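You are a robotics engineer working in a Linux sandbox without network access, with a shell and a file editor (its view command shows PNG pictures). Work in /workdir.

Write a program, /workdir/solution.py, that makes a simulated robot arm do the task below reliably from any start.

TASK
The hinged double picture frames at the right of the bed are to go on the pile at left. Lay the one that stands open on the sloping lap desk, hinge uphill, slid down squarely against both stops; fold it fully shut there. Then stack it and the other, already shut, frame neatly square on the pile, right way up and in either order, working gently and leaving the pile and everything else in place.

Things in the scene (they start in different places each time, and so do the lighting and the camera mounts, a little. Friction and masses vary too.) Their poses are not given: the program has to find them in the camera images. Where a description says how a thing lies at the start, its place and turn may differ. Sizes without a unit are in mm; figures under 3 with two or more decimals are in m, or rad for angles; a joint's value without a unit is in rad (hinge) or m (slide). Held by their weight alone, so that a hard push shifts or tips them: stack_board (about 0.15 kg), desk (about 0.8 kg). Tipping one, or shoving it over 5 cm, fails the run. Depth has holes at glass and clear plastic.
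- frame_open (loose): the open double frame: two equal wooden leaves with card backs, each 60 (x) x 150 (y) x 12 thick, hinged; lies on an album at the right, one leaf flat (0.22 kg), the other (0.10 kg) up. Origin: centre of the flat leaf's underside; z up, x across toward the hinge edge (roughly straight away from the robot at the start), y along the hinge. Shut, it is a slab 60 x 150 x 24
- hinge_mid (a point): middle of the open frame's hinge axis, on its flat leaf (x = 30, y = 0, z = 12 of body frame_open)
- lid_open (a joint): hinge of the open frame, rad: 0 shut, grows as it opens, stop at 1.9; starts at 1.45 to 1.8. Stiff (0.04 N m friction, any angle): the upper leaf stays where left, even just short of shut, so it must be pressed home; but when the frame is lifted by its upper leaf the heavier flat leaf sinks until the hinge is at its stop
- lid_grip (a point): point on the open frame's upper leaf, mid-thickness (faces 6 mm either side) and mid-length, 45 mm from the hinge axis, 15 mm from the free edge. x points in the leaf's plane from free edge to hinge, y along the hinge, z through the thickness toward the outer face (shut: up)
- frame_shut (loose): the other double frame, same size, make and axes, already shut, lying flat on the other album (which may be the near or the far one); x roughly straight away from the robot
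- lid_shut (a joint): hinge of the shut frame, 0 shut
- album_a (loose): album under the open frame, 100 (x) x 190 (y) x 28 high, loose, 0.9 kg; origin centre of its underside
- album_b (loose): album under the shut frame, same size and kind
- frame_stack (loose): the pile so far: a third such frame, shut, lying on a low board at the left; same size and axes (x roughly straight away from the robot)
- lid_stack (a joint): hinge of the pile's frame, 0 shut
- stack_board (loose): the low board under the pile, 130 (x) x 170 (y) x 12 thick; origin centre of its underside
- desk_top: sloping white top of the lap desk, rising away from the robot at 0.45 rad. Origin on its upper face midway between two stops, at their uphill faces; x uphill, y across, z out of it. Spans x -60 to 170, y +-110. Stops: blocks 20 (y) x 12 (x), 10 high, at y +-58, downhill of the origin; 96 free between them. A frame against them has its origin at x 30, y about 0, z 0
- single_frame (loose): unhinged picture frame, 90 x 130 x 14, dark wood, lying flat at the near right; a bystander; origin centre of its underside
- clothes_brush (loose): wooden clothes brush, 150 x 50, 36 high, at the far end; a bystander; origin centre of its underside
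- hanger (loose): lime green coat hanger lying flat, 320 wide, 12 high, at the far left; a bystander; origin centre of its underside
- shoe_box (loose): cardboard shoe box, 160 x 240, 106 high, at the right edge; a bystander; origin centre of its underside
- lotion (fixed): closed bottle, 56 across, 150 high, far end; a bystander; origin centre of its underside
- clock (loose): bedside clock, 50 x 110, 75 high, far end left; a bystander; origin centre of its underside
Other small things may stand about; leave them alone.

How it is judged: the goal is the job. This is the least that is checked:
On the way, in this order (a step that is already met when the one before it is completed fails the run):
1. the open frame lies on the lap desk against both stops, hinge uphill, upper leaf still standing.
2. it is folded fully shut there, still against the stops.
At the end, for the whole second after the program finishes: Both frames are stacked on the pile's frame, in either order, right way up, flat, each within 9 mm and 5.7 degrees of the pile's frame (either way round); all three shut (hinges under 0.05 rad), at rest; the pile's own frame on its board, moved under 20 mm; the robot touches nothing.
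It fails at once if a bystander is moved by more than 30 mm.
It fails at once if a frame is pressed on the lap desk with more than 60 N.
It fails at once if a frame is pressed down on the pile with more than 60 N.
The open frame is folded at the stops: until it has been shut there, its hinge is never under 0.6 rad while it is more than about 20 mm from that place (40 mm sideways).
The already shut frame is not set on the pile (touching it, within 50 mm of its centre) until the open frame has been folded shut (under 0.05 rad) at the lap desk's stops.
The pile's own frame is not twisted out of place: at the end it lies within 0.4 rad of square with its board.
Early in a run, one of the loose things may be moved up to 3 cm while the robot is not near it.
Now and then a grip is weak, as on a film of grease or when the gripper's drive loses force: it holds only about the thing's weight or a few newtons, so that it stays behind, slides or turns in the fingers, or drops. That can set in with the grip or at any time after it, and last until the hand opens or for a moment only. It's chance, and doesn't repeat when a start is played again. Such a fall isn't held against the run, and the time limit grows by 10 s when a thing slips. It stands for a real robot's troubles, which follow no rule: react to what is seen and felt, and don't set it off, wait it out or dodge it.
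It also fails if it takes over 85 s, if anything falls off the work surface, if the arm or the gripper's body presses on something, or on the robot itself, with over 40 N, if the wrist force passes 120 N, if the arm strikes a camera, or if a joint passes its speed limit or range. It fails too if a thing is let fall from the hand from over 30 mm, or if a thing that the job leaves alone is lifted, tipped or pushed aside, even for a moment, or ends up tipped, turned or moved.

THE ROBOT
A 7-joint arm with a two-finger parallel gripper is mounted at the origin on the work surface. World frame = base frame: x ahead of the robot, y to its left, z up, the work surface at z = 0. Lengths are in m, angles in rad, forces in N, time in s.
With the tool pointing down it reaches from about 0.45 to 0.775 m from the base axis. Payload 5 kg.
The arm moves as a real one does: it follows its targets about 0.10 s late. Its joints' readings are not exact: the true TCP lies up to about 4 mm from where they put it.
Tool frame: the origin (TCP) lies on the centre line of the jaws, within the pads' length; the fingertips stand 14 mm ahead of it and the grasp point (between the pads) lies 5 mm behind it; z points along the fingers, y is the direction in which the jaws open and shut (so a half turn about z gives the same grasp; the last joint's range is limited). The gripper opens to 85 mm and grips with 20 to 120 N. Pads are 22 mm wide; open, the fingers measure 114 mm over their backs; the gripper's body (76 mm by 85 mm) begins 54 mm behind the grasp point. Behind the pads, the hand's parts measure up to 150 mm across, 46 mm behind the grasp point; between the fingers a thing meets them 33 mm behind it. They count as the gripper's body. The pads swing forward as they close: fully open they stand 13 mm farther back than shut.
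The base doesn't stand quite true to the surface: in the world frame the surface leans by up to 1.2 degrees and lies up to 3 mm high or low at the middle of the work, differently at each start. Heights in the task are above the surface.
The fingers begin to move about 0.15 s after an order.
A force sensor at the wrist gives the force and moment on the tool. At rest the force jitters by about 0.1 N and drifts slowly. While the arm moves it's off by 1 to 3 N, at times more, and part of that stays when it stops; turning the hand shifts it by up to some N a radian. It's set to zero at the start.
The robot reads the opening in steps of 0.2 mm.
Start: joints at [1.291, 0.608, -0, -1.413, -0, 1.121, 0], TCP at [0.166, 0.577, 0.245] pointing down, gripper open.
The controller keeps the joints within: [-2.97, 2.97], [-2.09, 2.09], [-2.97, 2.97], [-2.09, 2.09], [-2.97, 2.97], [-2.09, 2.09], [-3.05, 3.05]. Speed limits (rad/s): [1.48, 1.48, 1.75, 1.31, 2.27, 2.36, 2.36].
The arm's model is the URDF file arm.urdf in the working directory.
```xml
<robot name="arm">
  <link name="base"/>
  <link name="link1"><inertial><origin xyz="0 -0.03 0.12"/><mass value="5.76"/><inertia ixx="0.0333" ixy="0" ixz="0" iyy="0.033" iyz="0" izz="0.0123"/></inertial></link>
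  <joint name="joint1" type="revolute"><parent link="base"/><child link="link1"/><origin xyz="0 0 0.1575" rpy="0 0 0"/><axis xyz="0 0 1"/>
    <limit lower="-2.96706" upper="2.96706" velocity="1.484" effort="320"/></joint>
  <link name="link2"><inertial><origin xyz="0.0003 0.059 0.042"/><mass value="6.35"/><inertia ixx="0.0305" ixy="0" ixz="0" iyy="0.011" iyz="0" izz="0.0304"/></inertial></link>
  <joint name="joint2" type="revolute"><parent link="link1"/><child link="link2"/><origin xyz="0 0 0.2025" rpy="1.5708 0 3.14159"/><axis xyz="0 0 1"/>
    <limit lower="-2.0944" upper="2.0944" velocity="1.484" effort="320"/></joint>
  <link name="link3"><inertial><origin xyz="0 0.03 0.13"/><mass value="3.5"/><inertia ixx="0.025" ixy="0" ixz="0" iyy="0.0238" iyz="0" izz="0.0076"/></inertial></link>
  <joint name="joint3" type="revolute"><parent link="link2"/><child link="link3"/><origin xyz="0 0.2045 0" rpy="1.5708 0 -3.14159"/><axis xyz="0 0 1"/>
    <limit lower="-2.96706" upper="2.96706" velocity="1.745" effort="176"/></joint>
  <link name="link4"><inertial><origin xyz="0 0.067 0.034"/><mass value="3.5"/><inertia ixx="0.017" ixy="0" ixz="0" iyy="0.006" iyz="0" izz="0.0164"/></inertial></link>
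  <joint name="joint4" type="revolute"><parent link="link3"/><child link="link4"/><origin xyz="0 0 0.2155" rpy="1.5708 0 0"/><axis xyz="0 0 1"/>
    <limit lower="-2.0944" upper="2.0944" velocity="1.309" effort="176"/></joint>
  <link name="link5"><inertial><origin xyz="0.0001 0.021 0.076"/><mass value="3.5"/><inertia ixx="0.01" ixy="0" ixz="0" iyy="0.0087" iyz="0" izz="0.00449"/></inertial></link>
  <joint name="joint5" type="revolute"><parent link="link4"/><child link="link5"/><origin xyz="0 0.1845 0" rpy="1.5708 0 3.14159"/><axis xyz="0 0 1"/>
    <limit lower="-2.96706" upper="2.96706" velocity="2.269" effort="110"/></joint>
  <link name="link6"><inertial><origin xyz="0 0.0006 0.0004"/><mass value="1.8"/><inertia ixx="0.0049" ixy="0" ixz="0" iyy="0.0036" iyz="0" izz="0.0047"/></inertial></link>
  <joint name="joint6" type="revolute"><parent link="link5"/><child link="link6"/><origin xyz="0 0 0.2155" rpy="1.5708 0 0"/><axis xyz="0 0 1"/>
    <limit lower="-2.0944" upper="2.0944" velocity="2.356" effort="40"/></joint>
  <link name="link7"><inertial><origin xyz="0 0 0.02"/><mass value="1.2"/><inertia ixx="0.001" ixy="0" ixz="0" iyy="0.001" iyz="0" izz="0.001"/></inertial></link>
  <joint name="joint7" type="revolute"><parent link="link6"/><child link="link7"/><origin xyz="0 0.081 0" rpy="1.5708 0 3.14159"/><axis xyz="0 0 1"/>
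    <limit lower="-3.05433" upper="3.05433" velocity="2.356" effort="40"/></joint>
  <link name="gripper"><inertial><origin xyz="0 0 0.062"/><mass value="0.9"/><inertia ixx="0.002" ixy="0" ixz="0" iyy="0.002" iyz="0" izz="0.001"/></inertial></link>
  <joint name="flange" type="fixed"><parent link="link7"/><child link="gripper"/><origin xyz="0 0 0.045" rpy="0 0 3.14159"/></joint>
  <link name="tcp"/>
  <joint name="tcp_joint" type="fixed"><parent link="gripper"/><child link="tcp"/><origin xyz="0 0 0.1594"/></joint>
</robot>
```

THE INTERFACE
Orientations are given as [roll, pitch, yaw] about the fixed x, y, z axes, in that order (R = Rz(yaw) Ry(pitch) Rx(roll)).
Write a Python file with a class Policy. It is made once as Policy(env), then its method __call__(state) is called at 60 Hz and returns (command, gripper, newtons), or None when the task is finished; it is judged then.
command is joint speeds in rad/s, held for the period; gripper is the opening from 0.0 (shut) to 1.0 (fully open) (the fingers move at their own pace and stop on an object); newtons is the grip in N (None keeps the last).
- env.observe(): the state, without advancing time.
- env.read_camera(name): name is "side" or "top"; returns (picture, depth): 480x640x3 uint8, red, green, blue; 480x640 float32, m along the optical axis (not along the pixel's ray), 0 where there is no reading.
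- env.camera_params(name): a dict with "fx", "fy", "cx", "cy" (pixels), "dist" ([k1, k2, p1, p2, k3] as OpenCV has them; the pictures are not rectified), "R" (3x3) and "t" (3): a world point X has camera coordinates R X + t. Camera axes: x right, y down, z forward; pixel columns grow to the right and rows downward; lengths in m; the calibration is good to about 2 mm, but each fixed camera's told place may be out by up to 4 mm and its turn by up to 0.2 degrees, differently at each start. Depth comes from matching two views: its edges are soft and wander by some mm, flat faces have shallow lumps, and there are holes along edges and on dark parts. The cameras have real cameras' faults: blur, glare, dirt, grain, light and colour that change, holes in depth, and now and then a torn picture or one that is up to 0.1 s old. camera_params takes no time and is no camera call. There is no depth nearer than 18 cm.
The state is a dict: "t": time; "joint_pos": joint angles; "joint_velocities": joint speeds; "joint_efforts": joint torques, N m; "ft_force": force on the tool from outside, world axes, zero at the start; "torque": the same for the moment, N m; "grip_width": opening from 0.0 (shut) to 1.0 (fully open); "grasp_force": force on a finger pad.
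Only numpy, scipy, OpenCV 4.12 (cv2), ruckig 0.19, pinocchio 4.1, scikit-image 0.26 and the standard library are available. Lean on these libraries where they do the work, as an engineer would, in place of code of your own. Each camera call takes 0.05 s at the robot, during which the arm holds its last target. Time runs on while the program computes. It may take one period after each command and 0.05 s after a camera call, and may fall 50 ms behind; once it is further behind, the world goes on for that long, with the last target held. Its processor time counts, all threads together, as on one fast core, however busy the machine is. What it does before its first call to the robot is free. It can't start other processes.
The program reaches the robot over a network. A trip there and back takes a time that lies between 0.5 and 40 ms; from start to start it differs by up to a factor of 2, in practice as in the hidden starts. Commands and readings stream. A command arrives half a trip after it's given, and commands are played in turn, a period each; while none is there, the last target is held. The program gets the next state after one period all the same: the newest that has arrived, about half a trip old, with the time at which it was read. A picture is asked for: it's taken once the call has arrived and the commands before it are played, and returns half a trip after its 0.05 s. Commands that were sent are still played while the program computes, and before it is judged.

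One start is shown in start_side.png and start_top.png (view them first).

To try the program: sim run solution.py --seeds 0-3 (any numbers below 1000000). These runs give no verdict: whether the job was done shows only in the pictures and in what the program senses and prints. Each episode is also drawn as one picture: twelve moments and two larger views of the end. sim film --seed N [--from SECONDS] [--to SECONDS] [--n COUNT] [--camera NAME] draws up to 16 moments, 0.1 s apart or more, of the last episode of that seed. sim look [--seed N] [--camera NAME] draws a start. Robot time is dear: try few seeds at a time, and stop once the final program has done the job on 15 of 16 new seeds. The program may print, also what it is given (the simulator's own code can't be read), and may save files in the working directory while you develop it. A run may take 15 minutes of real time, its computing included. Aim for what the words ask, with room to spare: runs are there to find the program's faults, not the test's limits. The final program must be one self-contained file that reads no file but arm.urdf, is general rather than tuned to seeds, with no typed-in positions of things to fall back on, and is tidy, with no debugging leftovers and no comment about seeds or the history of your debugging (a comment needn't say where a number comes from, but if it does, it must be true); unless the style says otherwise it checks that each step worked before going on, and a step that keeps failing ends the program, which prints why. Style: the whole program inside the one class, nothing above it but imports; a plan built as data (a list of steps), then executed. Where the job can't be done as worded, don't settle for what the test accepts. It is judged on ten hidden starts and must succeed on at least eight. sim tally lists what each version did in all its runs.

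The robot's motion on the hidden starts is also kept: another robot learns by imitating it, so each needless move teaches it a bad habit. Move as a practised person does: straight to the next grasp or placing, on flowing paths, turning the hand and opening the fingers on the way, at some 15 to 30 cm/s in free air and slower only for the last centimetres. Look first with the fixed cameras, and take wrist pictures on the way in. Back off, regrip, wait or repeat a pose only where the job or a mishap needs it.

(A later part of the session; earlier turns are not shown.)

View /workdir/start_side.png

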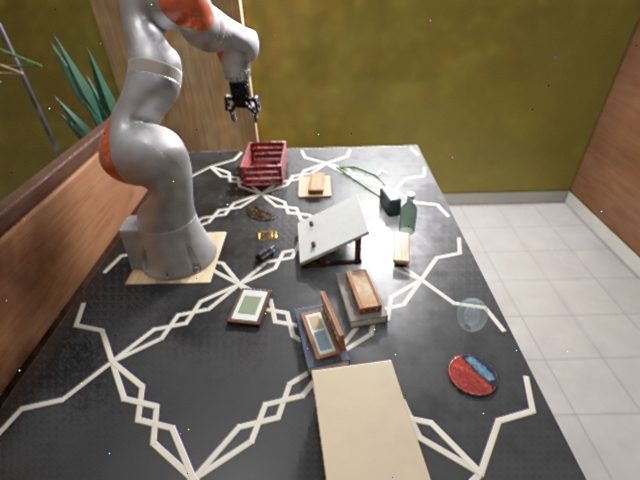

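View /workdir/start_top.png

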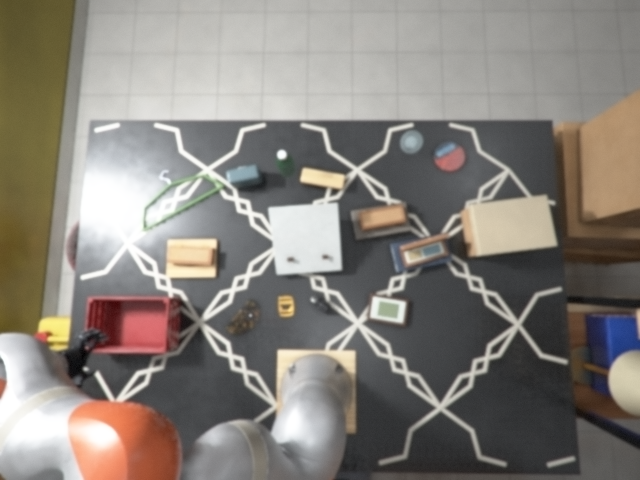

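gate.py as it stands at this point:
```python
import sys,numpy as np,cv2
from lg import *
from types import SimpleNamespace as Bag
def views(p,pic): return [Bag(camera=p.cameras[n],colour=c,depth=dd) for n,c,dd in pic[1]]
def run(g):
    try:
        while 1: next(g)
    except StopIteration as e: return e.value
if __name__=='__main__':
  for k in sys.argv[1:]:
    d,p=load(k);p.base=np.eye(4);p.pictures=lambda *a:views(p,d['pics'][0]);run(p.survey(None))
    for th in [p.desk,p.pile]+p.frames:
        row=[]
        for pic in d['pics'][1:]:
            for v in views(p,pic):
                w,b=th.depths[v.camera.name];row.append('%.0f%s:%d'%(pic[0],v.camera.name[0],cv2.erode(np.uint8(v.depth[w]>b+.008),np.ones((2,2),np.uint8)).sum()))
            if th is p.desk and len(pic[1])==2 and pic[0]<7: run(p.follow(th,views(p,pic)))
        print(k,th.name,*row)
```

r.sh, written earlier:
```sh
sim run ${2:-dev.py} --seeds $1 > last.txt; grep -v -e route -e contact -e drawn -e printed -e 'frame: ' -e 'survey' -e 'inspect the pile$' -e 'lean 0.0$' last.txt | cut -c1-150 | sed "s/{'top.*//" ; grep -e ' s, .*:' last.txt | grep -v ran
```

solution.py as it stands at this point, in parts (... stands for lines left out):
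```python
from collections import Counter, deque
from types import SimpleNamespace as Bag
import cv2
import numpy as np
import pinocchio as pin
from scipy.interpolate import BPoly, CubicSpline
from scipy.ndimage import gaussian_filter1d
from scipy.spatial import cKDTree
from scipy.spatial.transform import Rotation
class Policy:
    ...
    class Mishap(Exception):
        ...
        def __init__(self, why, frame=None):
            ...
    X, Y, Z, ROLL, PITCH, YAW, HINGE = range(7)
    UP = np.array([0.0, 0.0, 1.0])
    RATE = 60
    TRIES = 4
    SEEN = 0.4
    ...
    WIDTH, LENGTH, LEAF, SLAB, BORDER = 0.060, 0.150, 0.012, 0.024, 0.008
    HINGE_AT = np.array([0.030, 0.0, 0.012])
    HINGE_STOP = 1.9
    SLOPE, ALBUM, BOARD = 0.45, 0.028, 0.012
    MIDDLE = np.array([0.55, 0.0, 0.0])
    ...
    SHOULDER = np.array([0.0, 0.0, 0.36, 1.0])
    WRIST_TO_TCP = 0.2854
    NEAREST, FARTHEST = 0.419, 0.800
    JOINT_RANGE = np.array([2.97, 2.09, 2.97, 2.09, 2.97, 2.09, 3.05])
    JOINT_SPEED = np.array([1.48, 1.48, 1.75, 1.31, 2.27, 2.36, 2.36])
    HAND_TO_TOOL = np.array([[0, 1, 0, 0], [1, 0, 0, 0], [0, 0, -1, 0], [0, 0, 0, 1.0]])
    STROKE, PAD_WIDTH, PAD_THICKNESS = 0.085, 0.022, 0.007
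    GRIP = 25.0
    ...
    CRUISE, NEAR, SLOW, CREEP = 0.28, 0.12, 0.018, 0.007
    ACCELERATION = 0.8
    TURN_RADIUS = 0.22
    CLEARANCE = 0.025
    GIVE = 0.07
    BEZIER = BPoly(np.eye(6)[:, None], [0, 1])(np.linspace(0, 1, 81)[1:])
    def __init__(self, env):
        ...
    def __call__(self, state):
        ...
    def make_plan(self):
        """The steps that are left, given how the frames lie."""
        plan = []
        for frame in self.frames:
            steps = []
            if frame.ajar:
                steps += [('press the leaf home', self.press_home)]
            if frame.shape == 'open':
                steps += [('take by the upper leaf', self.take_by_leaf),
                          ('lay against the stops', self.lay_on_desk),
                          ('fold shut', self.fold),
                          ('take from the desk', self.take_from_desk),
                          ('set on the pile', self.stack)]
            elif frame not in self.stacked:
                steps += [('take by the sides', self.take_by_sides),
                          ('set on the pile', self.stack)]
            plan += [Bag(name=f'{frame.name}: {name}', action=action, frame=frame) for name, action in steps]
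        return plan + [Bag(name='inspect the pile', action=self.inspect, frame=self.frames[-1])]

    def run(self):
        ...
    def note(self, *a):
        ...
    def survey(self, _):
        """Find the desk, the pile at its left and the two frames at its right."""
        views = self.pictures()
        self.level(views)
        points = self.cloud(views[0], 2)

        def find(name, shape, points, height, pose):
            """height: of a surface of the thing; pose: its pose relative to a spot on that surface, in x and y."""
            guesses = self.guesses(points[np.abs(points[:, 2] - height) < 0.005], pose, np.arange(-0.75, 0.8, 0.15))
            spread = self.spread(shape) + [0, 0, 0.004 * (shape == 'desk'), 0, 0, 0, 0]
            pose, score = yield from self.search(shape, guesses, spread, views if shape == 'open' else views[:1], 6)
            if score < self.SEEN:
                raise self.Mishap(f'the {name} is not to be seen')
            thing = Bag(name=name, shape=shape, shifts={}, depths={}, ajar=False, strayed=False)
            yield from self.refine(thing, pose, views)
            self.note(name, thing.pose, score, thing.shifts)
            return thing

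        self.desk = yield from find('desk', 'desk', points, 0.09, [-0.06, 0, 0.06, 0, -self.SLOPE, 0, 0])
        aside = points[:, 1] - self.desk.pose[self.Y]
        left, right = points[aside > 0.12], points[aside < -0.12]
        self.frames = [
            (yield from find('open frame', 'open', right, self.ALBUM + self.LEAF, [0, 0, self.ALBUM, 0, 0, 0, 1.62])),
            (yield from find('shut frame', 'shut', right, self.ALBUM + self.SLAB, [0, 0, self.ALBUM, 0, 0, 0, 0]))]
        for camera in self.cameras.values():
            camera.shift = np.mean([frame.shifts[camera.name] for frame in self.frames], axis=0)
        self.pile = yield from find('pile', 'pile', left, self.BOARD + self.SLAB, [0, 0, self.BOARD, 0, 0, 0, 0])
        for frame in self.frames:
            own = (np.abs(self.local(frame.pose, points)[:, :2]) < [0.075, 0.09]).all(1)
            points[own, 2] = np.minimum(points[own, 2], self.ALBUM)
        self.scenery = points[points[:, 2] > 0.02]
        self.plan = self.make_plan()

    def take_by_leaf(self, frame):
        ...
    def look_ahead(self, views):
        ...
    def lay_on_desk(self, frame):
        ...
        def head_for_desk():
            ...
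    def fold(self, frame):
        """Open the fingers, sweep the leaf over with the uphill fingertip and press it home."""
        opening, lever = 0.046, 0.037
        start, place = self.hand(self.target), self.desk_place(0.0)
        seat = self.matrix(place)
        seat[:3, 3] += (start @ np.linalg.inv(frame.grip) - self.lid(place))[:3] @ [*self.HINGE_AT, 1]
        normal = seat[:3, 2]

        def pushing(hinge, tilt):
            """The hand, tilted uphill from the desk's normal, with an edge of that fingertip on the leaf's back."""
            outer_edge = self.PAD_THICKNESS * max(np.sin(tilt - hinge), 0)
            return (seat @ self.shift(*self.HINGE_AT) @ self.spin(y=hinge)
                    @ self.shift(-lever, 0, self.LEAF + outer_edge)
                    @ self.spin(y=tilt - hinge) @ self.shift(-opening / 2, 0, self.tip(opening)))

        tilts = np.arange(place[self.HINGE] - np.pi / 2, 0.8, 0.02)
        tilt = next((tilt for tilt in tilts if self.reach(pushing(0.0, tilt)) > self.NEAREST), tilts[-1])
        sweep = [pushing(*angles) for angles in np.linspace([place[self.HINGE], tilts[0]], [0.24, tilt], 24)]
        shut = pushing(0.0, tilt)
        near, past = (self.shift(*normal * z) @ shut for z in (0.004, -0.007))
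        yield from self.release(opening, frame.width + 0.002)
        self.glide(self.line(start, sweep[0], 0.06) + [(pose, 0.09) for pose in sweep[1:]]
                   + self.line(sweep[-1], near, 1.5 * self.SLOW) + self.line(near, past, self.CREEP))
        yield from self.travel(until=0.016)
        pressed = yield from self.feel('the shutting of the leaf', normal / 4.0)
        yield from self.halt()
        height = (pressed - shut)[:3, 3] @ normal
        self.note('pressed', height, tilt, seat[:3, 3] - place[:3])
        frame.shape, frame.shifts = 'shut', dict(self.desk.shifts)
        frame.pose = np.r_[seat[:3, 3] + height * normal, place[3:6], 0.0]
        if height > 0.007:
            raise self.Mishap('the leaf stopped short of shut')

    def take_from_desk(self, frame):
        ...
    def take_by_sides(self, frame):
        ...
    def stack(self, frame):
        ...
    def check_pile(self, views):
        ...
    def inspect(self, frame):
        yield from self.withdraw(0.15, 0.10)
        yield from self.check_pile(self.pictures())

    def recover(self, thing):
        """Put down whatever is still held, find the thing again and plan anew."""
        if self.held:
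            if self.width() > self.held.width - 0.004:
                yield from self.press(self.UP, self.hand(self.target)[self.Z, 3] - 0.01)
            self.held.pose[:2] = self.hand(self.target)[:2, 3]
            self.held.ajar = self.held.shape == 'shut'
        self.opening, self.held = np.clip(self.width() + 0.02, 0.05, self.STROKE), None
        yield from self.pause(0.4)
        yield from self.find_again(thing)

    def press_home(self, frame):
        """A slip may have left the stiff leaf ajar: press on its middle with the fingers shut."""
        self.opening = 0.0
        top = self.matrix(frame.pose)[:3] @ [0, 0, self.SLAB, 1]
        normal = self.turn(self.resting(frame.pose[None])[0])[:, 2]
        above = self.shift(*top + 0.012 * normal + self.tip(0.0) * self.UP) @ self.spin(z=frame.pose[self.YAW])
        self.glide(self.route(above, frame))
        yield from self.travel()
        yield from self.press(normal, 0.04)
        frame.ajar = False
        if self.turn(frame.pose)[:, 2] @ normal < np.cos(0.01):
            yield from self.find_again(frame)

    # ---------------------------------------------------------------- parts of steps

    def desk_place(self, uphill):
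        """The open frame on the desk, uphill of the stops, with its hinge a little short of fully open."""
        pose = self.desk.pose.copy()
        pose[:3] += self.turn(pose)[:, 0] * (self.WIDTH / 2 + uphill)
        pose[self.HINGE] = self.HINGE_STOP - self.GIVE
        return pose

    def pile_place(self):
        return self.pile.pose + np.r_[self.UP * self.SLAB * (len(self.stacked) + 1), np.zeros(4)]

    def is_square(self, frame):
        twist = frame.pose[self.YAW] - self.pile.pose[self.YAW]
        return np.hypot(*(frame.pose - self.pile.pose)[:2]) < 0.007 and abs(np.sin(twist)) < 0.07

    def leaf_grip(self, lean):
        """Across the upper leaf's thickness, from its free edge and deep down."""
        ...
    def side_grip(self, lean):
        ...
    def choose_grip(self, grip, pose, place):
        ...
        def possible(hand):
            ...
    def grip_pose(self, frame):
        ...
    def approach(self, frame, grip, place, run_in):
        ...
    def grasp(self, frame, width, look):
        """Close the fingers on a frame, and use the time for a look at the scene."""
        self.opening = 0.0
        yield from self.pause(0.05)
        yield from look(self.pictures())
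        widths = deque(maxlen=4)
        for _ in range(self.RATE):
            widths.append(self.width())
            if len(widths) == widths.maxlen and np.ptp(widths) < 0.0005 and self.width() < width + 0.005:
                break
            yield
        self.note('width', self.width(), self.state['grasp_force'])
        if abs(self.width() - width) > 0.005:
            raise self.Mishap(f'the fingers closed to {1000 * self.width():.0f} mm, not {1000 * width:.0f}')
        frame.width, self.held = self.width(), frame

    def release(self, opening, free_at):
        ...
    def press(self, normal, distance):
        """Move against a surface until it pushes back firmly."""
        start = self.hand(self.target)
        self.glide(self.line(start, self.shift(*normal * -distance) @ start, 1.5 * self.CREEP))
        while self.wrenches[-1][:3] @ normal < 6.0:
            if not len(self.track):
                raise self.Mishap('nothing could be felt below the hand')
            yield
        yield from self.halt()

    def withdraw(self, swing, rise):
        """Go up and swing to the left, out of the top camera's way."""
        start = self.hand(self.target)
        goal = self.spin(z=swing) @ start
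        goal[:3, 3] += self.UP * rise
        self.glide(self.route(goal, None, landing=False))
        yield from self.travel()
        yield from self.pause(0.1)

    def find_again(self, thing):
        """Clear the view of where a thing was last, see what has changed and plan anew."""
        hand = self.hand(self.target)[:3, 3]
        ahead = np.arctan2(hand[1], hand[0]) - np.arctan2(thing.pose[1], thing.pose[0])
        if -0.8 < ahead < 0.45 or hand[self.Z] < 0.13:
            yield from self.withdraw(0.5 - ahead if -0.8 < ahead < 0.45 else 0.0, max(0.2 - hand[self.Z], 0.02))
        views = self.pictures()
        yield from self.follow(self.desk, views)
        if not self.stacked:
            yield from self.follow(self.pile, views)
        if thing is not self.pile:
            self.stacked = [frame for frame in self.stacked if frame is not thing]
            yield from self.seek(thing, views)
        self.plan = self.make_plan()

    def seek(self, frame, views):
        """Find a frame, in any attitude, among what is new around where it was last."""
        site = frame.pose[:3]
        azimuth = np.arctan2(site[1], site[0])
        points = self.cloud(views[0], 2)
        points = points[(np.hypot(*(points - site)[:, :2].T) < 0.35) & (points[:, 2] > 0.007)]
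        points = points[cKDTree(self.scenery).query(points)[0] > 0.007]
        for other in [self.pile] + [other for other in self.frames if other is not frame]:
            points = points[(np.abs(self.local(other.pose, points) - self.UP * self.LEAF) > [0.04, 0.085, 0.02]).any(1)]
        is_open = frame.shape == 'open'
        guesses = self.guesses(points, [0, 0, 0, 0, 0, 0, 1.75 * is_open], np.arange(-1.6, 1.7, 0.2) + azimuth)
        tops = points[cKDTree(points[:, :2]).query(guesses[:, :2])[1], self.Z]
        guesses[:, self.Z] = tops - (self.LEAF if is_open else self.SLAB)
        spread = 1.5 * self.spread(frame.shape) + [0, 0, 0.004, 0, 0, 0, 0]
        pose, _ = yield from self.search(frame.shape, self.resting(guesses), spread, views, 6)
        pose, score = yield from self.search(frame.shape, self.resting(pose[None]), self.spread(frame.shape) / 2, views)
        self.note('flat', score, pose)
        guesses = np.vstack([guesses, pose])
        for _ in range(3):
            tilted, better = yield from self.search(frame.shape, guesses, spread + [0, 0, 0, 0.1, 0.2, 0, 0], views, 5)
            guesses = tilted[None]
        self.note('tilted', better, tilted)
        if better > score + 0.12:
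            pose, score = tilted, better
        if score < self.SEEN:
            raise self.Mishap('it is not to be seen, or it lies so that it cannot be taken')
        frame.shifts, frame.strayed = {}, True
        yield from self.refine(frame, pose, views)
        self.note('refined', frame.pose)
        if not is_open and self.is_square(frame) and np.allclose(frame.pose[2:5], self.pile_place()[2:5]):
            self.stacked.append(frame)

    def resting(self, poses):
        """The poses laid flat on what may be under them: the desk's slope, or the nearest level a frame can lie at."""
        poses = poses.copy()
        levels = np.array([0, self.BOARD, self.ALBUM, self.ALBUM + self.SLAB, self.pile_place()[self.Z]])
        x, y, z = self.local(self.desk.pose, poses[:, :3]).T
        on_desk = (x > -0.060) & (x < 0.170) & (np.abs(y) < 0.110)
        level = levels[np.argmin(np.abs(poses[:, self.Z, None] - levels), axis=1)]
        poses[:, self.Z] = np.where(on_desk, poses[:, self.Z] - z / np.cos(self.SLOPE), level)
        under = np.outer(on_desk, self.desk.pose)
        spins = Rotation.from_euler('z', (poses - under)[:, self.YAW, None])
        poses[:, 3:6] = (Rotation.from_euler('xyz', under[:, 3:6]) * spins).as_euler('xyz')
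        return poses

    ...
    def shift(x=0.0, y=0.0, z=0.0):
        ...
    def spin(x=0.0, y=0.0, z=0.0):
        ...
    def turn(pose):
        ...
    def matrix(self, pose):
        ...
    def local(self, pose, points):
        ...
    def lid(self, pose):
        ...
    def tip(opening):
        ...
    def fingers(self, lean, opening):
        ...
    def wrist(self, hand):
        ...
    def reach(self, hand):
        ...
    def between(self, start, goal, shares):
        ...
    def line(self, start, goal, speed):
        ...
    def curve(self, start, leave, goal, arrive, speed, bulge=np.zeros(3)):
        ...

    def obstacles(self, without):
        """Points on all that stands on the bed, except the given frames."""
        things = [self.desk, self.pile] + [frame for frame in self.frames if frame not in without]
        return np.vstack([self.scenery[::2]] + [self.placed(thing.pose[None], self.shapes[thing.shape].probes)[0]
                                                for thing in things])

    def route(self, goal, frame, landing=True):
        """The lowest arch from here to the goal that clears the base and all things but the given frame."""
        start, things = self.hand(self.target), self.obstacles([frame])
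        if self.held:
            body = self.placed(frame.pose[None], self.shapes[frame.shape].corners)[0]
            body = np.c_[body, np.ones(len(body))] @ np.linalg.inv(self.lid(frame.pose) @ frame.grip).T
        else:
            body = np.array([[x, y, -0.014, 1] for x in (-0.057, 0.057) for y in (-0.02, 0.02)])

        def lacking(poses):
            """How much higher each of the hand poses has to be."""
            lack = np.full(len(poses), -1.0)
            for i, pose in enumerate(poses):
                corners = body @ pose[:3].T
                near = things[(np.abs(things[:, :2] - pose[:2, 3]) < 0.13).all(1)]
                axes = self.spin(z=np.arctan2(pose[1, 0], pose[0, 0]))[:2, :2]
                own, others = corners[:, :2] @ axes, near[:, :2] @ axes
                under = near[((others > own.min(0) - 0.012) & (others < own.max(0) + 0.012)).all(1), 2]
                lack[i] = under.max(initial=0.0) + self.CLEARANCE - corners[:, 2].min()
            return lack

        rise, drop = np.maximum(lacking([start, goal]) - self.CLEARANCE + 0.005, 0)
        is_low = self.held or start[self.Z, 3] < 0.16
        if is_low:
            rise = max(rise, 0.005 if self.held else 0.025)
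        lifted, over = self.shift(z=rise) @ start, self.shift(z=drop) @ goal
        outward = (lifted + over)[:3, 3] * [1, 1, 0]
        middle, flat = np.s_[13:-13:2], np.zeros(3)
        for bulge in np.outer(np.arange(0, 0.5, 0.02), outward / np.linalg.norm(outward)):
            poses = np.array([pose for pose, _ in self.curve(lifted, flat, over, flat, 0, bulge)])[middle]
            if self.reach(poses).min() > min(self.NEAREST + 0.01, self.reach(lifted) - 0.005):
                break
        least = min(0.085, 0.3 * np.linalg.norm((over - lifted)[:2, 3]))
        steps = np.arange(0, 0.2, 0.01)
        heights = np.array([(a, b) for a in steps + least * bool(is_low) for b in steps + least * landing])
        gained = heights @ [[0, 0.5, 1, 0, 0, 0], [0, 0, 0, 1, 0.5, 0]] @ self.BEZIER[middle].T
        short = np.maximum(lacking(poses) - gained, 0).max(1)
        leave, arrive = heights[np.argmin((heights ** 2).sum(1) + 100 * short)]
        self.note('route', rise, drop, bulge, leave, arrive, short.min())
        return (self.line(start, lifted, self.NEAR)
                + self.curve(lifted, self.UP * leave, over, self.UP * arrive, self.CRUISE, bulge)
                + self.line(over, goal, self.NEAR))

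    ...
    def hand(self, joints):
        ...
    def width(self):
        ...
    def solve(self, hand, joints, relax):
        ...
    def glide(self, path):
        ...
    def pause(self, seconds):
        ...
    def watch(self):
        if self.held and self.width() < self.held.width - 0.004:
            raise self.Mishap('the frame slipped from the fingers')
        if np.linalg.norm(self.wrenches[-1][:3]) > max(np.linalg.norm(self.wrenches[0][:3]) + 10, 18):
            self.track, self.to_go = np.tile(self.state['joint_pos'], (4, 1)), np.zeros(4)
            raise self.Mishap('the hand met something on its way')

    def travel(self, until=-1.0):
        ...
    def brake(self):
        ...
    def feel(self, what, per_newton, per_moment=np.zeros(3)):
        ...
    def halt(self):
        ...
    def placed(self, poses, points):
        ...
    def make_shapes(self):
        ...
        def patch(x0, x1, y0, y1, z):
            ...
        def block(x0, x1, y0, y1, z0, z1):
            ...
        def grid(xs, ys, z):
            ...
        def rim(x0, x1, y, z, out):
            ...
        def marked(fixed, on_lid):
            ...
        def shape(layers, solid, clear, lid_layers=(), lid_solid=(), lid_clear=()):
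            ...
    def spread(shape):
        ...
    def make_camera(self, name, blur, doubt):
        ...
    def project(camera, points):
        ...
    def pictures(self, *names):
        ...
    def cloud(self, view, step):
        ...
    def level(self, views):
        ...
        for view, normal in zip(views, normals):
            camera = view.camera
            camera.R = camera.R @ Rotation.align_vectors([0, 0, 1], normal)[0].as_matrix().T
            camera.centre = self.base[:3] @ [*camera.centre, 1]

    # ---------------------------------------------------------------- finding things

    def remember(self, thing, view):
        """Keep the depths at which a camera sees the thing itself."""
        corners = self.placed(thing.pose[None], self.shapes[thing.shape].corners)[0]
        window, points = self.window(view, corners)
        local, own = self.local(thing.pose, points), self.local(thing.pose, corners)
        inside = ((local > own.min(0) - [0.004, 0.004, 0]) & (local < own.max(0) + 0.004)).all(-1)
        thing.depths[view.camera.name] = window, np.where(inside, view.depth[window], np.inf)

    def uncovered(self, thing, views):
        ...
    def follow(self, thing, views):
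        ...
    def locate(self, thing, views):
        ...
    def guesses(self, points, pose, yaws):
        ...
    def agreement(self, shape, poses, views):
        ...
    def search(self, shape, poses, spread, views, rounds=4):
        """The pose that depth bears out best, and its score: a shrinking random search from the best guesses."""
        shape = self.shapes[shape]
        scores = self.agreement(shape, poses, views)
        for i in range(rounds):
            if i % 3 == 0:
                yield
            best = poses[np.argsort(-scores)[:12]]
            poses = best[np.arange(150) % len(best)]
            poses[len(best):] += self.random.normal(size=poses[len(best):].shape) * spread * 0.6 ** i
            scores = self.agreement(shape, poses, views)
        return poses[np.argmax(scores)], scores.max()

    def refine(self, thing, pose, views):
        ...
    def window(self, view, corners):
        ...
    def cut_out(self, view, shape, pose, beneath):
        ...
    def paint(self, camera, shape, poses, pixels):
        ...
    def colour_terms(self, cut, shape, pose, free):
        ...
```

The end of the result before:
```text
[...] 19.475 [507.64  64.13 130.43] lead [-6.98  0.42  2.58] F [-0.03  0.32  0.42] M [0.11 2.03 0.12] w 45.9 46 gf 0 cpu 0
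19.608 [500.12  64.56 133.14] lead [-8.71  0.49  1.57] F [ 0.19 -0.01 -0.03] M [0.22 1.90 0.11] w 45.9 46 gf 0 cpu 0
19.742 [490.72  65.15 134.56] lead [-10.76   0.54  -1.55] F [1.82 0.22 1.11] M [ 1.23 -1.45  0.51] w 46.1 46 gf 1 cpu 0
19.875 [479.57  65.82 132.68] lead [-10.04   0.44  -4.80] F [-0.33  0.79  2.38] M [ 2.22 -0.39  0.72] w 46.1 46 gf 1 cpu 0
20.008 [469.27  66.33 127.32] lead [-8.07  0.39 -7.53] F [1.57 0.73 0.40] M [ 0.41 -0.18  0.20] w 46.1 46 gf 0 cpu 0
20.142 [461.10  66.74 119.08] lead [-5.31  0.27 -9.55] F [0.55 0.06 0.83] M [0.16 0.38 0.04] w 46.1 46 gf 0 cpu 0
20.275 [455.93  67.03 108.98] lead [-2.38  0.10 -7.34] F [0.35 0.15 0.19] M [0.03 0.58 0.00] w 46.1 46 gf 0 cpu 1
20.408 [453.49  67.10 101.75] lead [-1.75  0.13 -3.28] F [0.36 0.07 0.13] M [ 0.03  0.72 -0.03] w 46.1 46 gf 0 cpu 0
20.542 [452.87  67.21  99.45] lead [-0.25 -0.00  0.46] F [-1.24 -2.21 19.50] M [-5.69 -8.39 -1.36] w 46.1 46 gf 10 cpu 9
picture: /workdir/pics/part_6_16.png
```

```bash
cd /workdir; python3 - <<'E'
s=open('solution.py').read()
def rep(a,b):
    global s
    assert a in s,a
    s=s.replace(a,b)
def cut(a,b,new):
    global s
    i=s.index(a);j=s.index(b,i);s=s[:i]+new+s[j:]
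rep("""            if frame.ajar:
                steps += [('press the leaf home', self.press_home)]
""","""            if frame.slipped and (frame.shape == 'shut' or frame.pose[self.PITCH] > 0.3):
                steps += [('press flat', self.press_flat)]
""")
rep("ajar=False, strayed=False","slipped=False, strayed=False")
rep("""            self.held.pose[:2] = self.hand(self.target)[:2, 3]
            self.held.ajar = self.held.shape == 'shut'
""","""            hand = self.hand(self.target)
            self.held.pose[[self.X, self.Y, self.YAW]] = *hand[:2, 3], np.arctan2(hand[1, 0], hand[0, 0])
            self.held.slipped = True
""")
rep("frame.width, self.held = self.width(), frame","frame.width, frame.slipped, self.held = self.width(), False, frame")
cut("    def press_home","    # ---------------------------------------------------------------- parts",'''    def press_flat(self, frame):
        """A slip may leave a shut frame ajar, or an open one tipped onto its hinge: press it with the fingers shut."""
        self.opening = 0.0
        top = self.matrix(frame.pose)[:3] @ [-0.005, 0, self.thickness(frame), 1]
        normal = self.turn(self.resting(frame.pose[None])[0])[:, 2]
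        above = self.shift(*top + 0.015 * normal + self.tip(0.0) * self.UP) @ self.spin(z=frame.pose[self.YAW])
        self.glide(self.route(above, frame))
        yield from self.travel()
        yield from self.press(normal, 0.06)
        frame.slipped = False
        if not np.allclose(self.turn(frame.pose)[:, 2], normal):
            yield from self.find_again(frame)

''')
rep("""    def is_square(self""",'''    def thickness(self, frame):
        return self.LEAF if frame.shape == 'open' else self.SLAB

    def is_square(self''')
rep("""                raise self.Mishap('nothing could be felt below the hand')
            yield
        yield from self.halt()
""","""                raise self.Mishap('nothing could be felt below the hand')
            yield
        yield from self.halt()
        yield from self.pause(0.1)
""")
rep("max(np.linalg.norm(self.wrenches[0][:3]) + 10, 18)","max(np.linalg.norm(self.wrenches[-4][:3]) + 4, 18)")
cut("    def withdraw(self","    def find_again",'''    def withdraw(self, goal):
        """Go up and aside, out of the top camera's way."""
        self.glide(self.route(goal, None, landing=False))
        yield from self.travel()
        yield from self.pause(0.1)

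''')
rep("yield from self.withdraw(0.15, 0.10)","yield from self.withdraw(self.shift(z=0.10) @ self.spin(z=0.15) @ self.hand(self.target))")
cut("        hand = self.hand(self.target)[:3, 3]\n        ahead","        views = self.pictures()\n        yield from self.follow(self.desk",'''        x, y, z = self.hand(self.target)[:3, 3]
        own, site = np.arctan2(y, x), np.arctan2(thing.pose[self.Y], thing.pose[self.X])
        azimuth = site + 0.45 if -0.8 < own - site < 0.4 else own
        if azimuth != own or z < 0.15:
            yield from self.withdraw(self.spin(z=azimuth) @ self.shift(np.clip(np.hypot(x, y), 0.48, 0.65), 0, 0.21))
''')
cut("    def seek(self","        frame.shifts, frame.strayed",'''    def seek(self, frame, views):
        """Find a frame, in any attitude, among what is new around where it was last."""
        isolated = [self.isolate(frame, view) for view in views]
        points = isolated[0].points
        yaws = frame.pose[self.YAW] + np.arange(-1.4, 1.5, 0.2)
        guesses = self.guesses(points, [0, 0, 0, 0, 0, 0, 1.8 * (frame.shape == 'open')], yaws)
        guesses[:, self.Z] = points[cKDTree(points[:, :2]).query(guesses[:, :2])[1], self.Z] - self.thickness(frame)
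        spread = self.spread(frame.shape) + [0.003, 0.003, 0.004, 0, 0, 0.04, 0]
        pose, score = yield from self.search(frame.shape, self.resting(guesses), spread, isolated, 12)
        pose = self.resting(pose[None])[0]
        self.note('flat', score, pose)
        tilts = [[0, 0, 0, roll, pitch, 0, 0] for roll in (-0.25, 0, 0.25) for pitch in (-0.3, 0.15, 0.6)]
        guesses = np.vstack([pose] + [guesses[i % 2::2] + tilt for i, tilt in enumerate(tilts)])
        tilted, better = yield from self.search(frame.shape, guesses, spread + [0, 0, 0, 0.1, 0.2, 0, 0], isolated, 18)
        self.note('tilted', better, tilted)
        if better > score + 0.1:
            pose, score = tilted, better
        if score < self.SEEN:
            raise self.Mishap('it is not to be seen, or it lies so that it cannot be taken')
        if frame.shape == 'shut' and np.cos(pose[self.YAW] - np.arctan2(pose[self.Y], pose[self.X]) + 0.15) < 0:
            pose[3:6] = pin.rpy.matrixToRpy((self.matrix(pose) @ self.spin(z=np.pi))[:3, :3])
''')
rep("if not is_open and self.is_square","if frame.shape == 'shut' and self.is_square")
rep("    def resting(self",'''    def isolate(self, frame, view):
        """A view with only what has appeared near a frame's last place; the rest is moved back out of the way."""
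        box = frame.pose[:3] * [1, 1, 0] + [[x, y, z] for x in (-0.25, 0.25) for y in (-0.3, 0.3) for z in (0, 0.16)]
        window, points = self.window(view, box)
        new = ((points > box.min(0) + 0.008 * self.UP) & (points < box.max(0))).all(-1)
        for other in [self.desk, self.pile] + [other for other in self.frames if other is not frame]:
            new &= ~self.encloses(other, points, [0.01, 0.01, 0.006], [0.01, 0.01, 0.002 if other is self.desk else 0.006])
        new[new] = cKDTree(self.scenery).query(points[new], distance_upper_bound=0.007)[0] > 0.007
        depth = np.where(view.depth > 0, view.depth + 0.025, 0)
        depth[window][new] = view.depth[window][new]
        return Bag(camera=view.camera, depth=depth, points=points[new][::3])

    def resting(self''')
cut("    def remember","        thing.depths[view.camera.name] = window",'''    def encloses(self, thing, points, below, above):
        """Which points lie in a thing's bounding box, widened by margins below and above along its axes."""
        own = self.local(thing.pose, self.placed(thing.pose[None], self.shapes[thing.shape].corners)[0])
        local = self.local(thing.pose, points)
        return ((local > own.min(0) - below) & (local < own.max(0) + above)).all(-1)

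    def remember(self, thing, view):
        """Keep the depths at which a camera sees the thing itself."""
        window, points = self.window(view, self.placed(thing.pose[None], self.shapes[thing.shape].corners)[0])
        inside = self.encloses(thing, points, [0.004, 0.004, 0], 0.004)
''')
rep("[0.01, 0.01, 0.006], [0.01, 0.01, 0.002 if other is self.desk else 0.006])","0.01, [0.01, 0.01, 0.0 if other is self.desk else 0.006])")
rep("self.scenery = points[points[:, 2] > 0.02]","self.scenery = points[(points[:, 2] > 0.008) & ~self.encloses(self.desk, points, 0.01, 0.01)]")
rep("* spread * 0.6 ** i\n","* spread * 0.1 ** (i / rounds)\n            poses[:, self.HINGE] = np.minimum(poses[:, self.HINGE], self.HINGE_STOP)\n")
rep("self.scenery[::2]]","self.scenery[self.scenery[:, 2] > 0.016][::2]]")
# fold: height from the desk's plane
rep("""        seat[:3, 3] += (start @ np.linalg.inv(frame.grip) - self.lid(place))[:3] @ [*self.HINGE_AT, 1]
        normal = seat[:3, 2]
""","""        normal, leaf = seat[:3, 2], self.lid(place)[:3, 0]
        felt = (start @ np.linalg.inv(frame.grip) - self.lid(place))[:3] @ [*self.HINGE_AT, 1]
        seat[:3, 3] += felt - leaf * (felt @ normal) / (leaf @ normal)
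""")
rep("[0.24, tilt]","[0.28, tilt]");rep("for z in (0.004, -0.007)","for z in (0.0055, -0.006)");rep("yield from self.travel(until=0.016)","yield from self.travel(until=0.017)");rep("if height > 0.007","if height > 0.009")
open('solution.py','w').write(s)
E
cat > sk.py <<'E'
import sys,time
from gate import *
np.set_printoptions(precision=3)
for k,i,shape,site in[(14,3,'open',(.53,-.05,.25)),(15,3,'open',(.42,-.24,-.15)),(16,3,'open',(.58,-.18,-.1)),(16,-1,'shut',(.48,.28,.15))]:
    d,p=load(k);p.base=np.eye(4);p.pictures=lambda *a:views(p,d['pics'][0]);run(p.survey(None));run(p.follow(p.desk,views(p,d['pics'][2])))
    f=p.frames[0];f.shape=shape;p.note=print
    for rep in range(2):
        f.pose[[0,1,5]]=site;t=time.time()
        try: run(p.seek(f,views(p,d['pics'][i])))
        except p.Mishap as e: print(e)
        print(k,time.time()-t)
E
python3 sk.py
```

```text
flat 0.3398976 [ 0.608 -0.056  0.028  0.000  0.000  0.583  1.813]
tilted 0.6942105 [ 0.538 -0.102  0.012  0.024  0.679  0.558  1.714]
refined [ 0.540 -0.101  0.012  0.024  0.679  0.600  1.611]
14 0.31789088249206543
flat 0.3441097 [ 0.607 -0.055  0.028  0.000  0.000  0.597  1.617]
tilted 0.69683754 [ 0.541 -0.105  0.012  0.009  0.618  0.586  1.821]
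refined [ 0.541 -0.101  0.012  0.009  0.618  0.586  1.691]
14 0.31934523582458496
flat 0.41586265 [ 0.429 -0.275  0.012  0.000  0.000  0.116  1.734]
tilted 0.88565 [ 0.425 -0.273  0.016 -0.017  0.547  0.113  1.786]
refined [ 0.426 -0.273  0.016 -0.017  0.547  0.128  1.829]
15 0.3260533809661865
flat 0.41787273 [ 0.428 -0.272  0.012  0.000  0.000  0.105  1.742]
tilted 0.88432467 [ 0.425 -0.273  0.016 -0.049  0.564  0.100  1.754]
refined [ 0.426 -0.273  0.016 -0.049  0.564  0.109  1.814]
15 0.2918384075164795
flat 0.544963 [ 0.585 -0.206  0.000  0.000  0.000  0.142  1.855]
tilted 0.90258825 [ 0.588 -0.206  0.019 -0.302  0.027  0.174  1.841]
refined [ 0.586 -0.204  0.019 -0.302  0.027  0.136  1.962]
16 0.3494422435760498
flat 0.5555289 [ 0.585 -0.206  0.000  0.000  0.000  0.145  1.857]
tilted 0.8995646 [ 0.590 -0.205  0.018 -0.277 -0.019  0.143  1.870]
refined [ 0.586 -0.203  0.018 -0.277 -0.019  0.158  2.004]
16 0.34318017959594727
flat 0.89731383 [ 0.443  0.279  0.000  0.000  0.000 -0.884  0.000]
tilted 0.8932706 [ 0.443  0.279 -0.003  0.000  0.005 -0.890  0.000]
refined [ 0.441  0.279  0.000  0.000  0.000 -0.873  0.000]
16 0.21056318283081055
flat 0.8970742 [ 0.441  0.279  0.000  0.000  0.000 -0.889  0.000]
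tilted 0.8937399 [ 0.440  0.279 -0.003 -0.008  0.007 -0.877  0.000]
refined [ 0.441  0.279  0.000  0.000  0.000 -0.873  0.000]
16 0.1991744041442871
```

```bash
cd /workdir; python3 - <<'E'
s=open('solution.py').read()
def cut(a,b,new):
    global s
    i=s.index(a);j=s.index(b,i);s=s[:i]+new+s[j:]
cut("        things = [self.desk, self.pile] + [frame for","    def route(self",'''        x, y = np.mgrid[-0.060:0.171:0.01, -0.110:0.111:0.01].reshape(2, -1)
        slope = self.placed(self.desk.pose[None], np.c_[x, y, np.zeros((len(x), 2))])[0]
        frames = [self.placed(frame.pose[None], self.shapes[frame.shape].probes)[0]
                  for frame in [self.pile] + self.frames if frame not in without]
        return np.vstack([self.scenery[self.scenery[:, self.Z] > 0.016][::2], slope] + frames)

''')
open('solution.py','w').write(s)
E
python3 fake.py | cut -c1-70;  bash r.sh 14-16
```

```text
0 25.4 qmax [1.291 0.959 0.306 2.076 0.15  1.121 2.22 ] v 0.58 acc [6.
1 25.3 qmax [1.291 0.962 0.502 2.075 0.664 1.237 1.88 ] v 0.7 acc [6.5
2 24.9 qmax [1.291 0.888 0.201 2.035 0.165 1.125 2.179] v 0.42 acc [3.
3 27.6 qmax [1.291 1.065 0.542 2.075 0.829 1.393 2.292] v 0.7 acc [6.1
4 24.8 qmax [1.291 1.06  0.197 1.985 0.13  1.251 2.231] v 0.63 acc [3.
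5 27.3 qmax [1.291 1.105 0.442 2.076 0.714 1.334 2.187] v 0.7 acc [6. 
6 27.7 qmax [1.291 1.021 0.756 2.075 0.653 1.19  2.334] v 0.7 acc [7.1
7 26.9 qmax [1.291 1.21  0.486 2.075 0.784 1.552 2.739] v 0.7 acc [5.9
seed 14: stopped at 84.38 s: the program stopped with an error, or used up its computing time (84.38 s, 0.49 s of it while the program computed)
  peaks (forces smoothed over 0.04 s; joint_speed as a share of its limit): {'wrist_N': 79.89, 'joint_speed': 0.7}
    Traceback (most recent call last):
      File "/workdir/dev.py", line 31, in __call__
        pickle.dump(dict(log=s.log,pics=s.pics,notes=s.notes,base=s.base,cams={c:s.env.camera_params(c) for c in('top','side')}),open('logs/%d.pkl'%k,
        ~~~~~~~~~~~^^^^^^^^^^^^^^^^^^^^^^^^^^^^^^^^^^^^^^^^^^^^^^^^^^^^^^^^^^^^^^^^^^^^^^^^^^^^^^^^^^^^^^^^^^^^^^^^^^^^^^^^^^^^^^^^^^^^^^^^^^^^^^^^^^^
    OSError: [Errno 27] File too large
    0.32 desk [ 0.4511  0.0974  0.0557  0.     -0.45    0.1168  0.    ] 0.9603 
    0.45 open frame [ 0.5234 -0.2393  0.028   0.      0.      0.3522  1.7219] 0.6303 
    0.58 shut frame [ 0.3419 -0.3429  0.028   0.      0.     -0.1862  0.    ] 0.9234 
    0.72 pile [0.519  0.4588 0.012  0.     0.     0.0972 0.    ] 0.839 
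    5.39 look desk 0.84 [21.0541 -5.2415  0.      0.      0.     -2.5771  0.    ]
    5.58 width 0.0116 28.1918
    6.33 INJECT [ 0.5575 -0.1842  0.1521]
    9.44 flat 0.3381 [ 0.6057 -0.0565  0.012   0.      0.      0.6544  1.6481]
    9.65 tilted 0.7084 [ 0.5384 -0.1028  0.0147 -0.005   0.7021  0.5567  1.7215]
    9.75 refined [ 0.5384 -0.1018  0.0147 -0.005   0.7021  0.5788  1.5896]
    15.63 flat 0.3359 [ 0.5453 -0.0932  0.012   0.      0.      0.7003  1.6394]
    15.82 tilted 0.7295 [ 0.5371 -0.0983  0.0137  0.0001  0.5999  0.5519  1.8234]
    15.92 refined [ 0.5399 -0.1004  0.0137  0.0001  0.5999  0.6199  1.6982]
    15.92 lean -0.1
    20.39 width 0.0116 28.7662
    23.42 look desk 0.6428 [ -25.1071   20.727     0.        0.        0.     -103.7504    0.    ]
    25.30 touched 0.0036
    26.57 slid 0.0129
    29.17 pressed 0.0007 0.3792 [-0.001  -0.0001 -0.0005]
    29.17 lean 0.42
    31.20 width 0.0591 28.4589
    32.20 INJECT [0.4774 0.1795 0.1672]
    36.08 look pile 0.8403 [  0.0007   2.7699   0.       0.       0.     -13.1825   0.    ]
    36.15 flat 0.6927 [ 0.4424  0.3092  0.      0.      0.     -1.1165  0.    ]
    36.33 tilted 0.7142 [ 0.4408  0.309  -0.0017  0.0576 -0.0122 -1.1693  0.    ]
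    36.42 refined [ 0.4414  0.3119  0.      0.     -0.      1.9812  0.    ]
    45.14 flat 0.6492 [0.4461 0.2994 0.     0.     0.     1.9499 0.    ]
    45.24 tilted 0.6844 [ 0.4444  0.3005 -0.0014 -0.0661  0.0232  1.9431  0.    ]
    45.34 refined [0.4477 0.302  0.     0.     0.     1.9689 0.    ]
    48.36 width 0.0593 26.1548
    51.66 touched [-0.0001 -0.0001  0.0013]
    56.58 stacked 0.801 [-0.0009  0.0083  0.024 ] -0.0132
    58.69 flat 0.736 [0.5153 0.4679 0.028  0.     0.     0.0749 0.    ]
    58.86 tilted 0.8023 [ 0.5157  0.4657  0.0313  0.0619 -0.0398  0.0856  0.    ]
    58.96 refined [0.5183 0.4729 0.028  0.     0.     0.0718 0.    ]
    63.83 width 0.0593 30.4626
    64.64 INJECT [0.5193 0.4624 0.0909]
    64.96 touched [-0.0001 -0.      0.0177]
    68.34 flat 0.8268 [0.518  0.4538 0.036  0.     0.     0.057  0.    ]
    68.50 tilted 0.8384 [0.5159 0.451  0.0324 0.0325 0.0816 0.1318 0.    ]
    68.60 refined [0.5195 0.454  0.036  0.     0.     0.0641 0.    ]
    77.45 stacked 0.8606 [ 0.0022 -0.0062  0.024 ] -0.0148
    77.55 width 0.0593 26.4752
    82.48 touched [-0.0001 -0.0001 -0.    ]
    84.38 stacked 0.7856 [-0.0039 -0.0042  0.048 ] 0.0153
    log 18
seed 15: ran (45.9 s, 0.39 s of it while the program computed)
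  peaks (forces smoothed over 0.04 s; joint_speed as a share of its limit): {'wrist_N': 20.82, 'joint_speed': 0.7}
    0.33 desk [ 0.4265 -0.0229  0.055   0.     -0.45    0.1234  0.    ] 0.9489 
    0.46 open frame [ 0.3423 -0.3805  0.028   0.      0.     -0.264   1.5589] 0.7683 
    0.59 shut frame [ 0.506  -0.4215  0.028   0.      0.     -0.4747  0.    ] 0.8727 
    0.72 pile [0.5487 0.307  0.012  0.     0.     0.3097 0.    ] 0.8842 
    4.88 look open frame 0.8366 [  2.9954  -0.9394   0.       0.       0.      -8.3968 -52.4397]
    5.94 look desk 0.9329 [19.8474 16.2751  0.      0.      0.     -1.1702  0.    ]
    6.11 width 0.0116 27.8639
    6.86 INJECT [ 0.3844 -0.3645  0.1471]
    9.78 flat 0.4062 [ 0.4268 -0.2648  0.012   0.      0.      0.1725  1.6332]
    9.94 tilted 0.8815 [ 0.4241 -0.2655  0.0152 -0.0266  0.551   0.1316  1.8447]
    10.04 refined [ 0.4236 -0.265   0.0152 -0.0266  0.551   0.1521  1.9274]
    15.44 flat 0.4017 [ 0.4264 -0.2619  0.012   0.      0.      0.1781  1.8888]
    15.64 tilted 0.8689 [ 0.4235 -0.266   0.0165 -0.0211  0.5156  0.1645  1.9   ]
    15.74 refined [ 0.4246 -0.265   0.0165 -0.0211  0.5156  0.1712  1.9267]
    19.31 width 0.0116 29.1957
    22.24 touched 0.0065
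    23.68 slid 0.0148
    26.19 pressed 0.0003 0.4192 [-0.0033 -0.0005 -0.0016]
    26.19 lean -0.56
    28.35 width 0.0591 28.6774
    29.35 INJECT [0.4801 0.0452 0.1764]
    33.05 look desk 0.9497 [ 0.408   0.346   0.      0.      0.     -3.0529  0.    ]
    33.12 flat 0.6769 [ 0.444   0.1587  0.      0.      0.     -1.3262  0.    ]
    33.27 tilted 0.6806 [ 0.4442  0.1595 -0.0025  0.0088  0.0186 -1.3213  0.    ]
    33.37 refined [ 0.4447  0.1611  0.      0.      0.     -1.3112  0.    ]
    42.61 flat 0.5416 [ 0.4465  0.151   0.      0.      0.     -1.3055  0.    ]
    42.71 tilted 0.5493 [ 0.4473  0.1498 -0.0019  0.0151  0.0211 -1.3011  0.    ]
    42.81 refined [ 0.4482  0.1508  0.      0.      0.     -1.3193  0.    ]
    43.43 flat 0.5904 [ 0.4474  0.1499  0.      0.      0.     -1.2933  0.    ]
    43.53 tilted 0.5861 [ 0.447   0.1499 -0.0015  0.0034  0.0087 -1.2924  0.    ]
    43.63 refined [ 0.4484  0.1504  0.      0.      0.     -1.321   0.    ]
    44.26 flat 0.5511 [ 0.4458  0.1475  0.      0.      0.     -1.3458  0.    ]
    44.42 tilted 0.5879 [ 0.4479  0.1492 -0.0012 -0.0069 -0.1155 -1.3326  0.    ]
    44.52 refined [ 0.4483  0.1501  0.      0.      0.     -1.3205  0.    ]
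    log 17
seed 16: stopped at 85.00 s: out of time (85.0 s, 0.45 s of it while the program computed)
  peaks (forces smoothed over 0.04 s; joint_speed as a share of its limit): {'wrist_N': 114.55, 'joint_speed': 0.7}
    0.27 desk [ 0.4744  0.0843  0.0541  0.     -0.45   -0.0545  0.    ] 0.9671 
    0.40 open frame [ 0.5913 -0.3274  0.028   0.      0.     -0.1232  1.5701] 0.7217 
    0.53 shut frame [ 0.4228 -0.3043  0.028   0.      0.      0.4739  0.    ] 0.8808 
    0.67 pile [0.4708 0.4423 0.012  0.     0.     0.221  0.    ] 0.8827 
    5.72 look desk 0.8582 [ -7.3503 -18.234    0.       0.       0.      -0.9701   0.    ]
    5.91 width 0.0116 30.0888
    6.66 INJECT [ 0.6203 -0.3078  0.1544]
    9.69 look pile 0.3186 [0. 0. 0. 0. 0. 0. 0.]
    9.76 flat 0.5742 [ 0.5825 -0.2038  0.      0.      0.      0.1191  1.7269]
    9.95 tilted 0.9073 [ 0.5852 -0.2093  0.0198 -0.3023  0.0375  0.1464  1.7243]
    10.05 refined [ 0.5805 -0.207   0.0198 -0.3023  0.0375  0.1406  1.8519]
    13.88 width 0.0116 29.5403
    17.10 touched 0.0023
    18.22 slid 0.0115
    20.28 pressed 0.0032 0.3192 [ 0.0006 -0.0001  0.0003]
    20.28 lean 0.38
    22.25 width 0.0593 26.7655
    23.25 INJECT [0.4853 0.1414 0.1662]
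    26.96 flat 0.855 [ 0.4438  0.2844  0.      0.      0.     -0.7663  0.    ]
    27.11 tilted 0.8488 [ 0.4439  0.2831 -0.0041  0.0113  0.0215 -0.7403  0.    ]
    27.21 refined [ 0.4442  0.2828  0.      0.      0.     -0.7527  0.    ]
    33.85 width 0.0594 24.9635
    36.98 touched [-0.0001 -0.0001 -0.0001]
    41.58 stacked 0.873 [-0.0026  0.0008  0.024 ] -0.0328
    41.67 width 0.0593 26.4693
    42.48 INJECT [ 0.4286 -0.2211  0.1009]
    45.67 flat 0.9017 [ 0.4357 -0.1313  0.      0.      0.      0.415   0.    ]
    45.83 tilted 0.9128 [ 0.4333 -0.1323 -0.0036  0.0132 -0.0199  0.4111  0.    ]
    45.93 refined [ 0.4341 -0.1324  0.      0.      0.      0.4141  0.    ]
    51.98 stacked 0.877 [-0.0023  0.0002  0.024 ] -0.0292
    52.08 width 0.0596 24.2988
    56.33 touched [-0.     -0.0001  0.0009]
    58.17 stacked 0.7105 [-0.      0.0011  0.048 ] 0.0739
    58.2 s, inspect the pile: the shut frame lies askew on the pile
    60.35 flat 0.7276 [0.4686 0.4451 0.052  0.     0.     0.2241 0.    ]
    60.54 tilted 0.7761 [ 0.4677  0.4467  0.0522  0.0453 -0.0171  0.2517  0.    ]
    60.64 refined [0.4705 0.4492 0.052  0.     0.     0.2495 0.    ]
    63.52 stacked 0.3475 [-0.0023  0.0002  0.024 ] -0.0292
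    66.37 flat 0.2831 [ 0.2764  0.5505  0.012   0.      0.     -0.0251  0.    ]
    66.47 tilted 0.3408 [ 0.2899  0.5522  0.0115  0.0111 -0.4067 -0.0587  0.    ]
    67.08 flat 0.4638 [0.4652 0.4665 0.036  0.     0.     0.2169 0.    ]
    67.17 tilted 0.5183 [ 0.4695  0.4648  0.0324 -0.0798 -0.1582  0.2234  0.    ]
    67.28 refined [0.4656 0.4716 0.036  0.     0.     0.2117 0.    ]
    70.40 width 0.0598 25.9143
    71.97 touched [-0.0001 -0.0001  0.0211]
    74.97 flat 0.4676 [0.4778 0.4274 0.036  0.     0.     0.2718 0.    ]
    75.14 tilted 0.5268 [ 0.4787  0.4274  0.0342  0.0217 -0.1157  0.2415  0.    ]
    75.24 refined [0.4718 0.4316 0.036  0.     0.     0.2438 0.    ]
    80.15 flat 0.5409 [0.4958 0.4233 0.036  0.     0.     0.1937 0.    ]
    80.33 tilted 0.5838 [ 0.5003  0.4219  0.0453 -0.0073 -0.2011  0.2271  0.    ]
    80.42 refined [0.496  0.429  0.036  0.     0.     0.1956 0.    ]
3 run
    7.0 s, open frame: lay against the stops: the frame slipped from the fingers
    32.9 s, open frame: set on the pile: the frame slipped from the fingers
    42.2 s, open frame: take by the sides: the hand met something on its way
    56.6 s, shut frame: take by the sides: the open frame lies askew on the pile
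    65.0 s, open frame: set on the pile: the frame met the pile too early
    7.5 s, open frame: lay against the stops: the frame slipped from the fingers
    30.0 s, open frame: set on the pile: the frame slipped from the fingers
    39.0 s, open frame: take by the sides: the frame is out of reach
    42.8 s, open frame: take by the sides: the frame is out of reach
    43.6 s, open frame: take by the sides: the frame is out of reach
    44.5 s, open frame: take by the sides: the frame is out of reach
    7.3 s, open frame: lay against the stops: the frame slipped from the fingers
    23.9 s, open frame: set on the pile: the frame slipped from the fingers
    43.1 s, shut frame: set on the pile: the frame slipped from the fingers
    58.2 s, inspect the pile: the shut frame lies askew on the pile
    63.5 s, shut frame: take by the sides: the open frame is not to be seen on the pile
    66.5 s, open frame: find again: it is not to be seen, or it lies so that it cannot be taken
    72.0 s, open frame: set on the pile: the frame met the pile too early
    77.1 s, open frame: press flat: the hand met something on its way
    82.3 s, open frame: press flat: the hand met something on its way
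```

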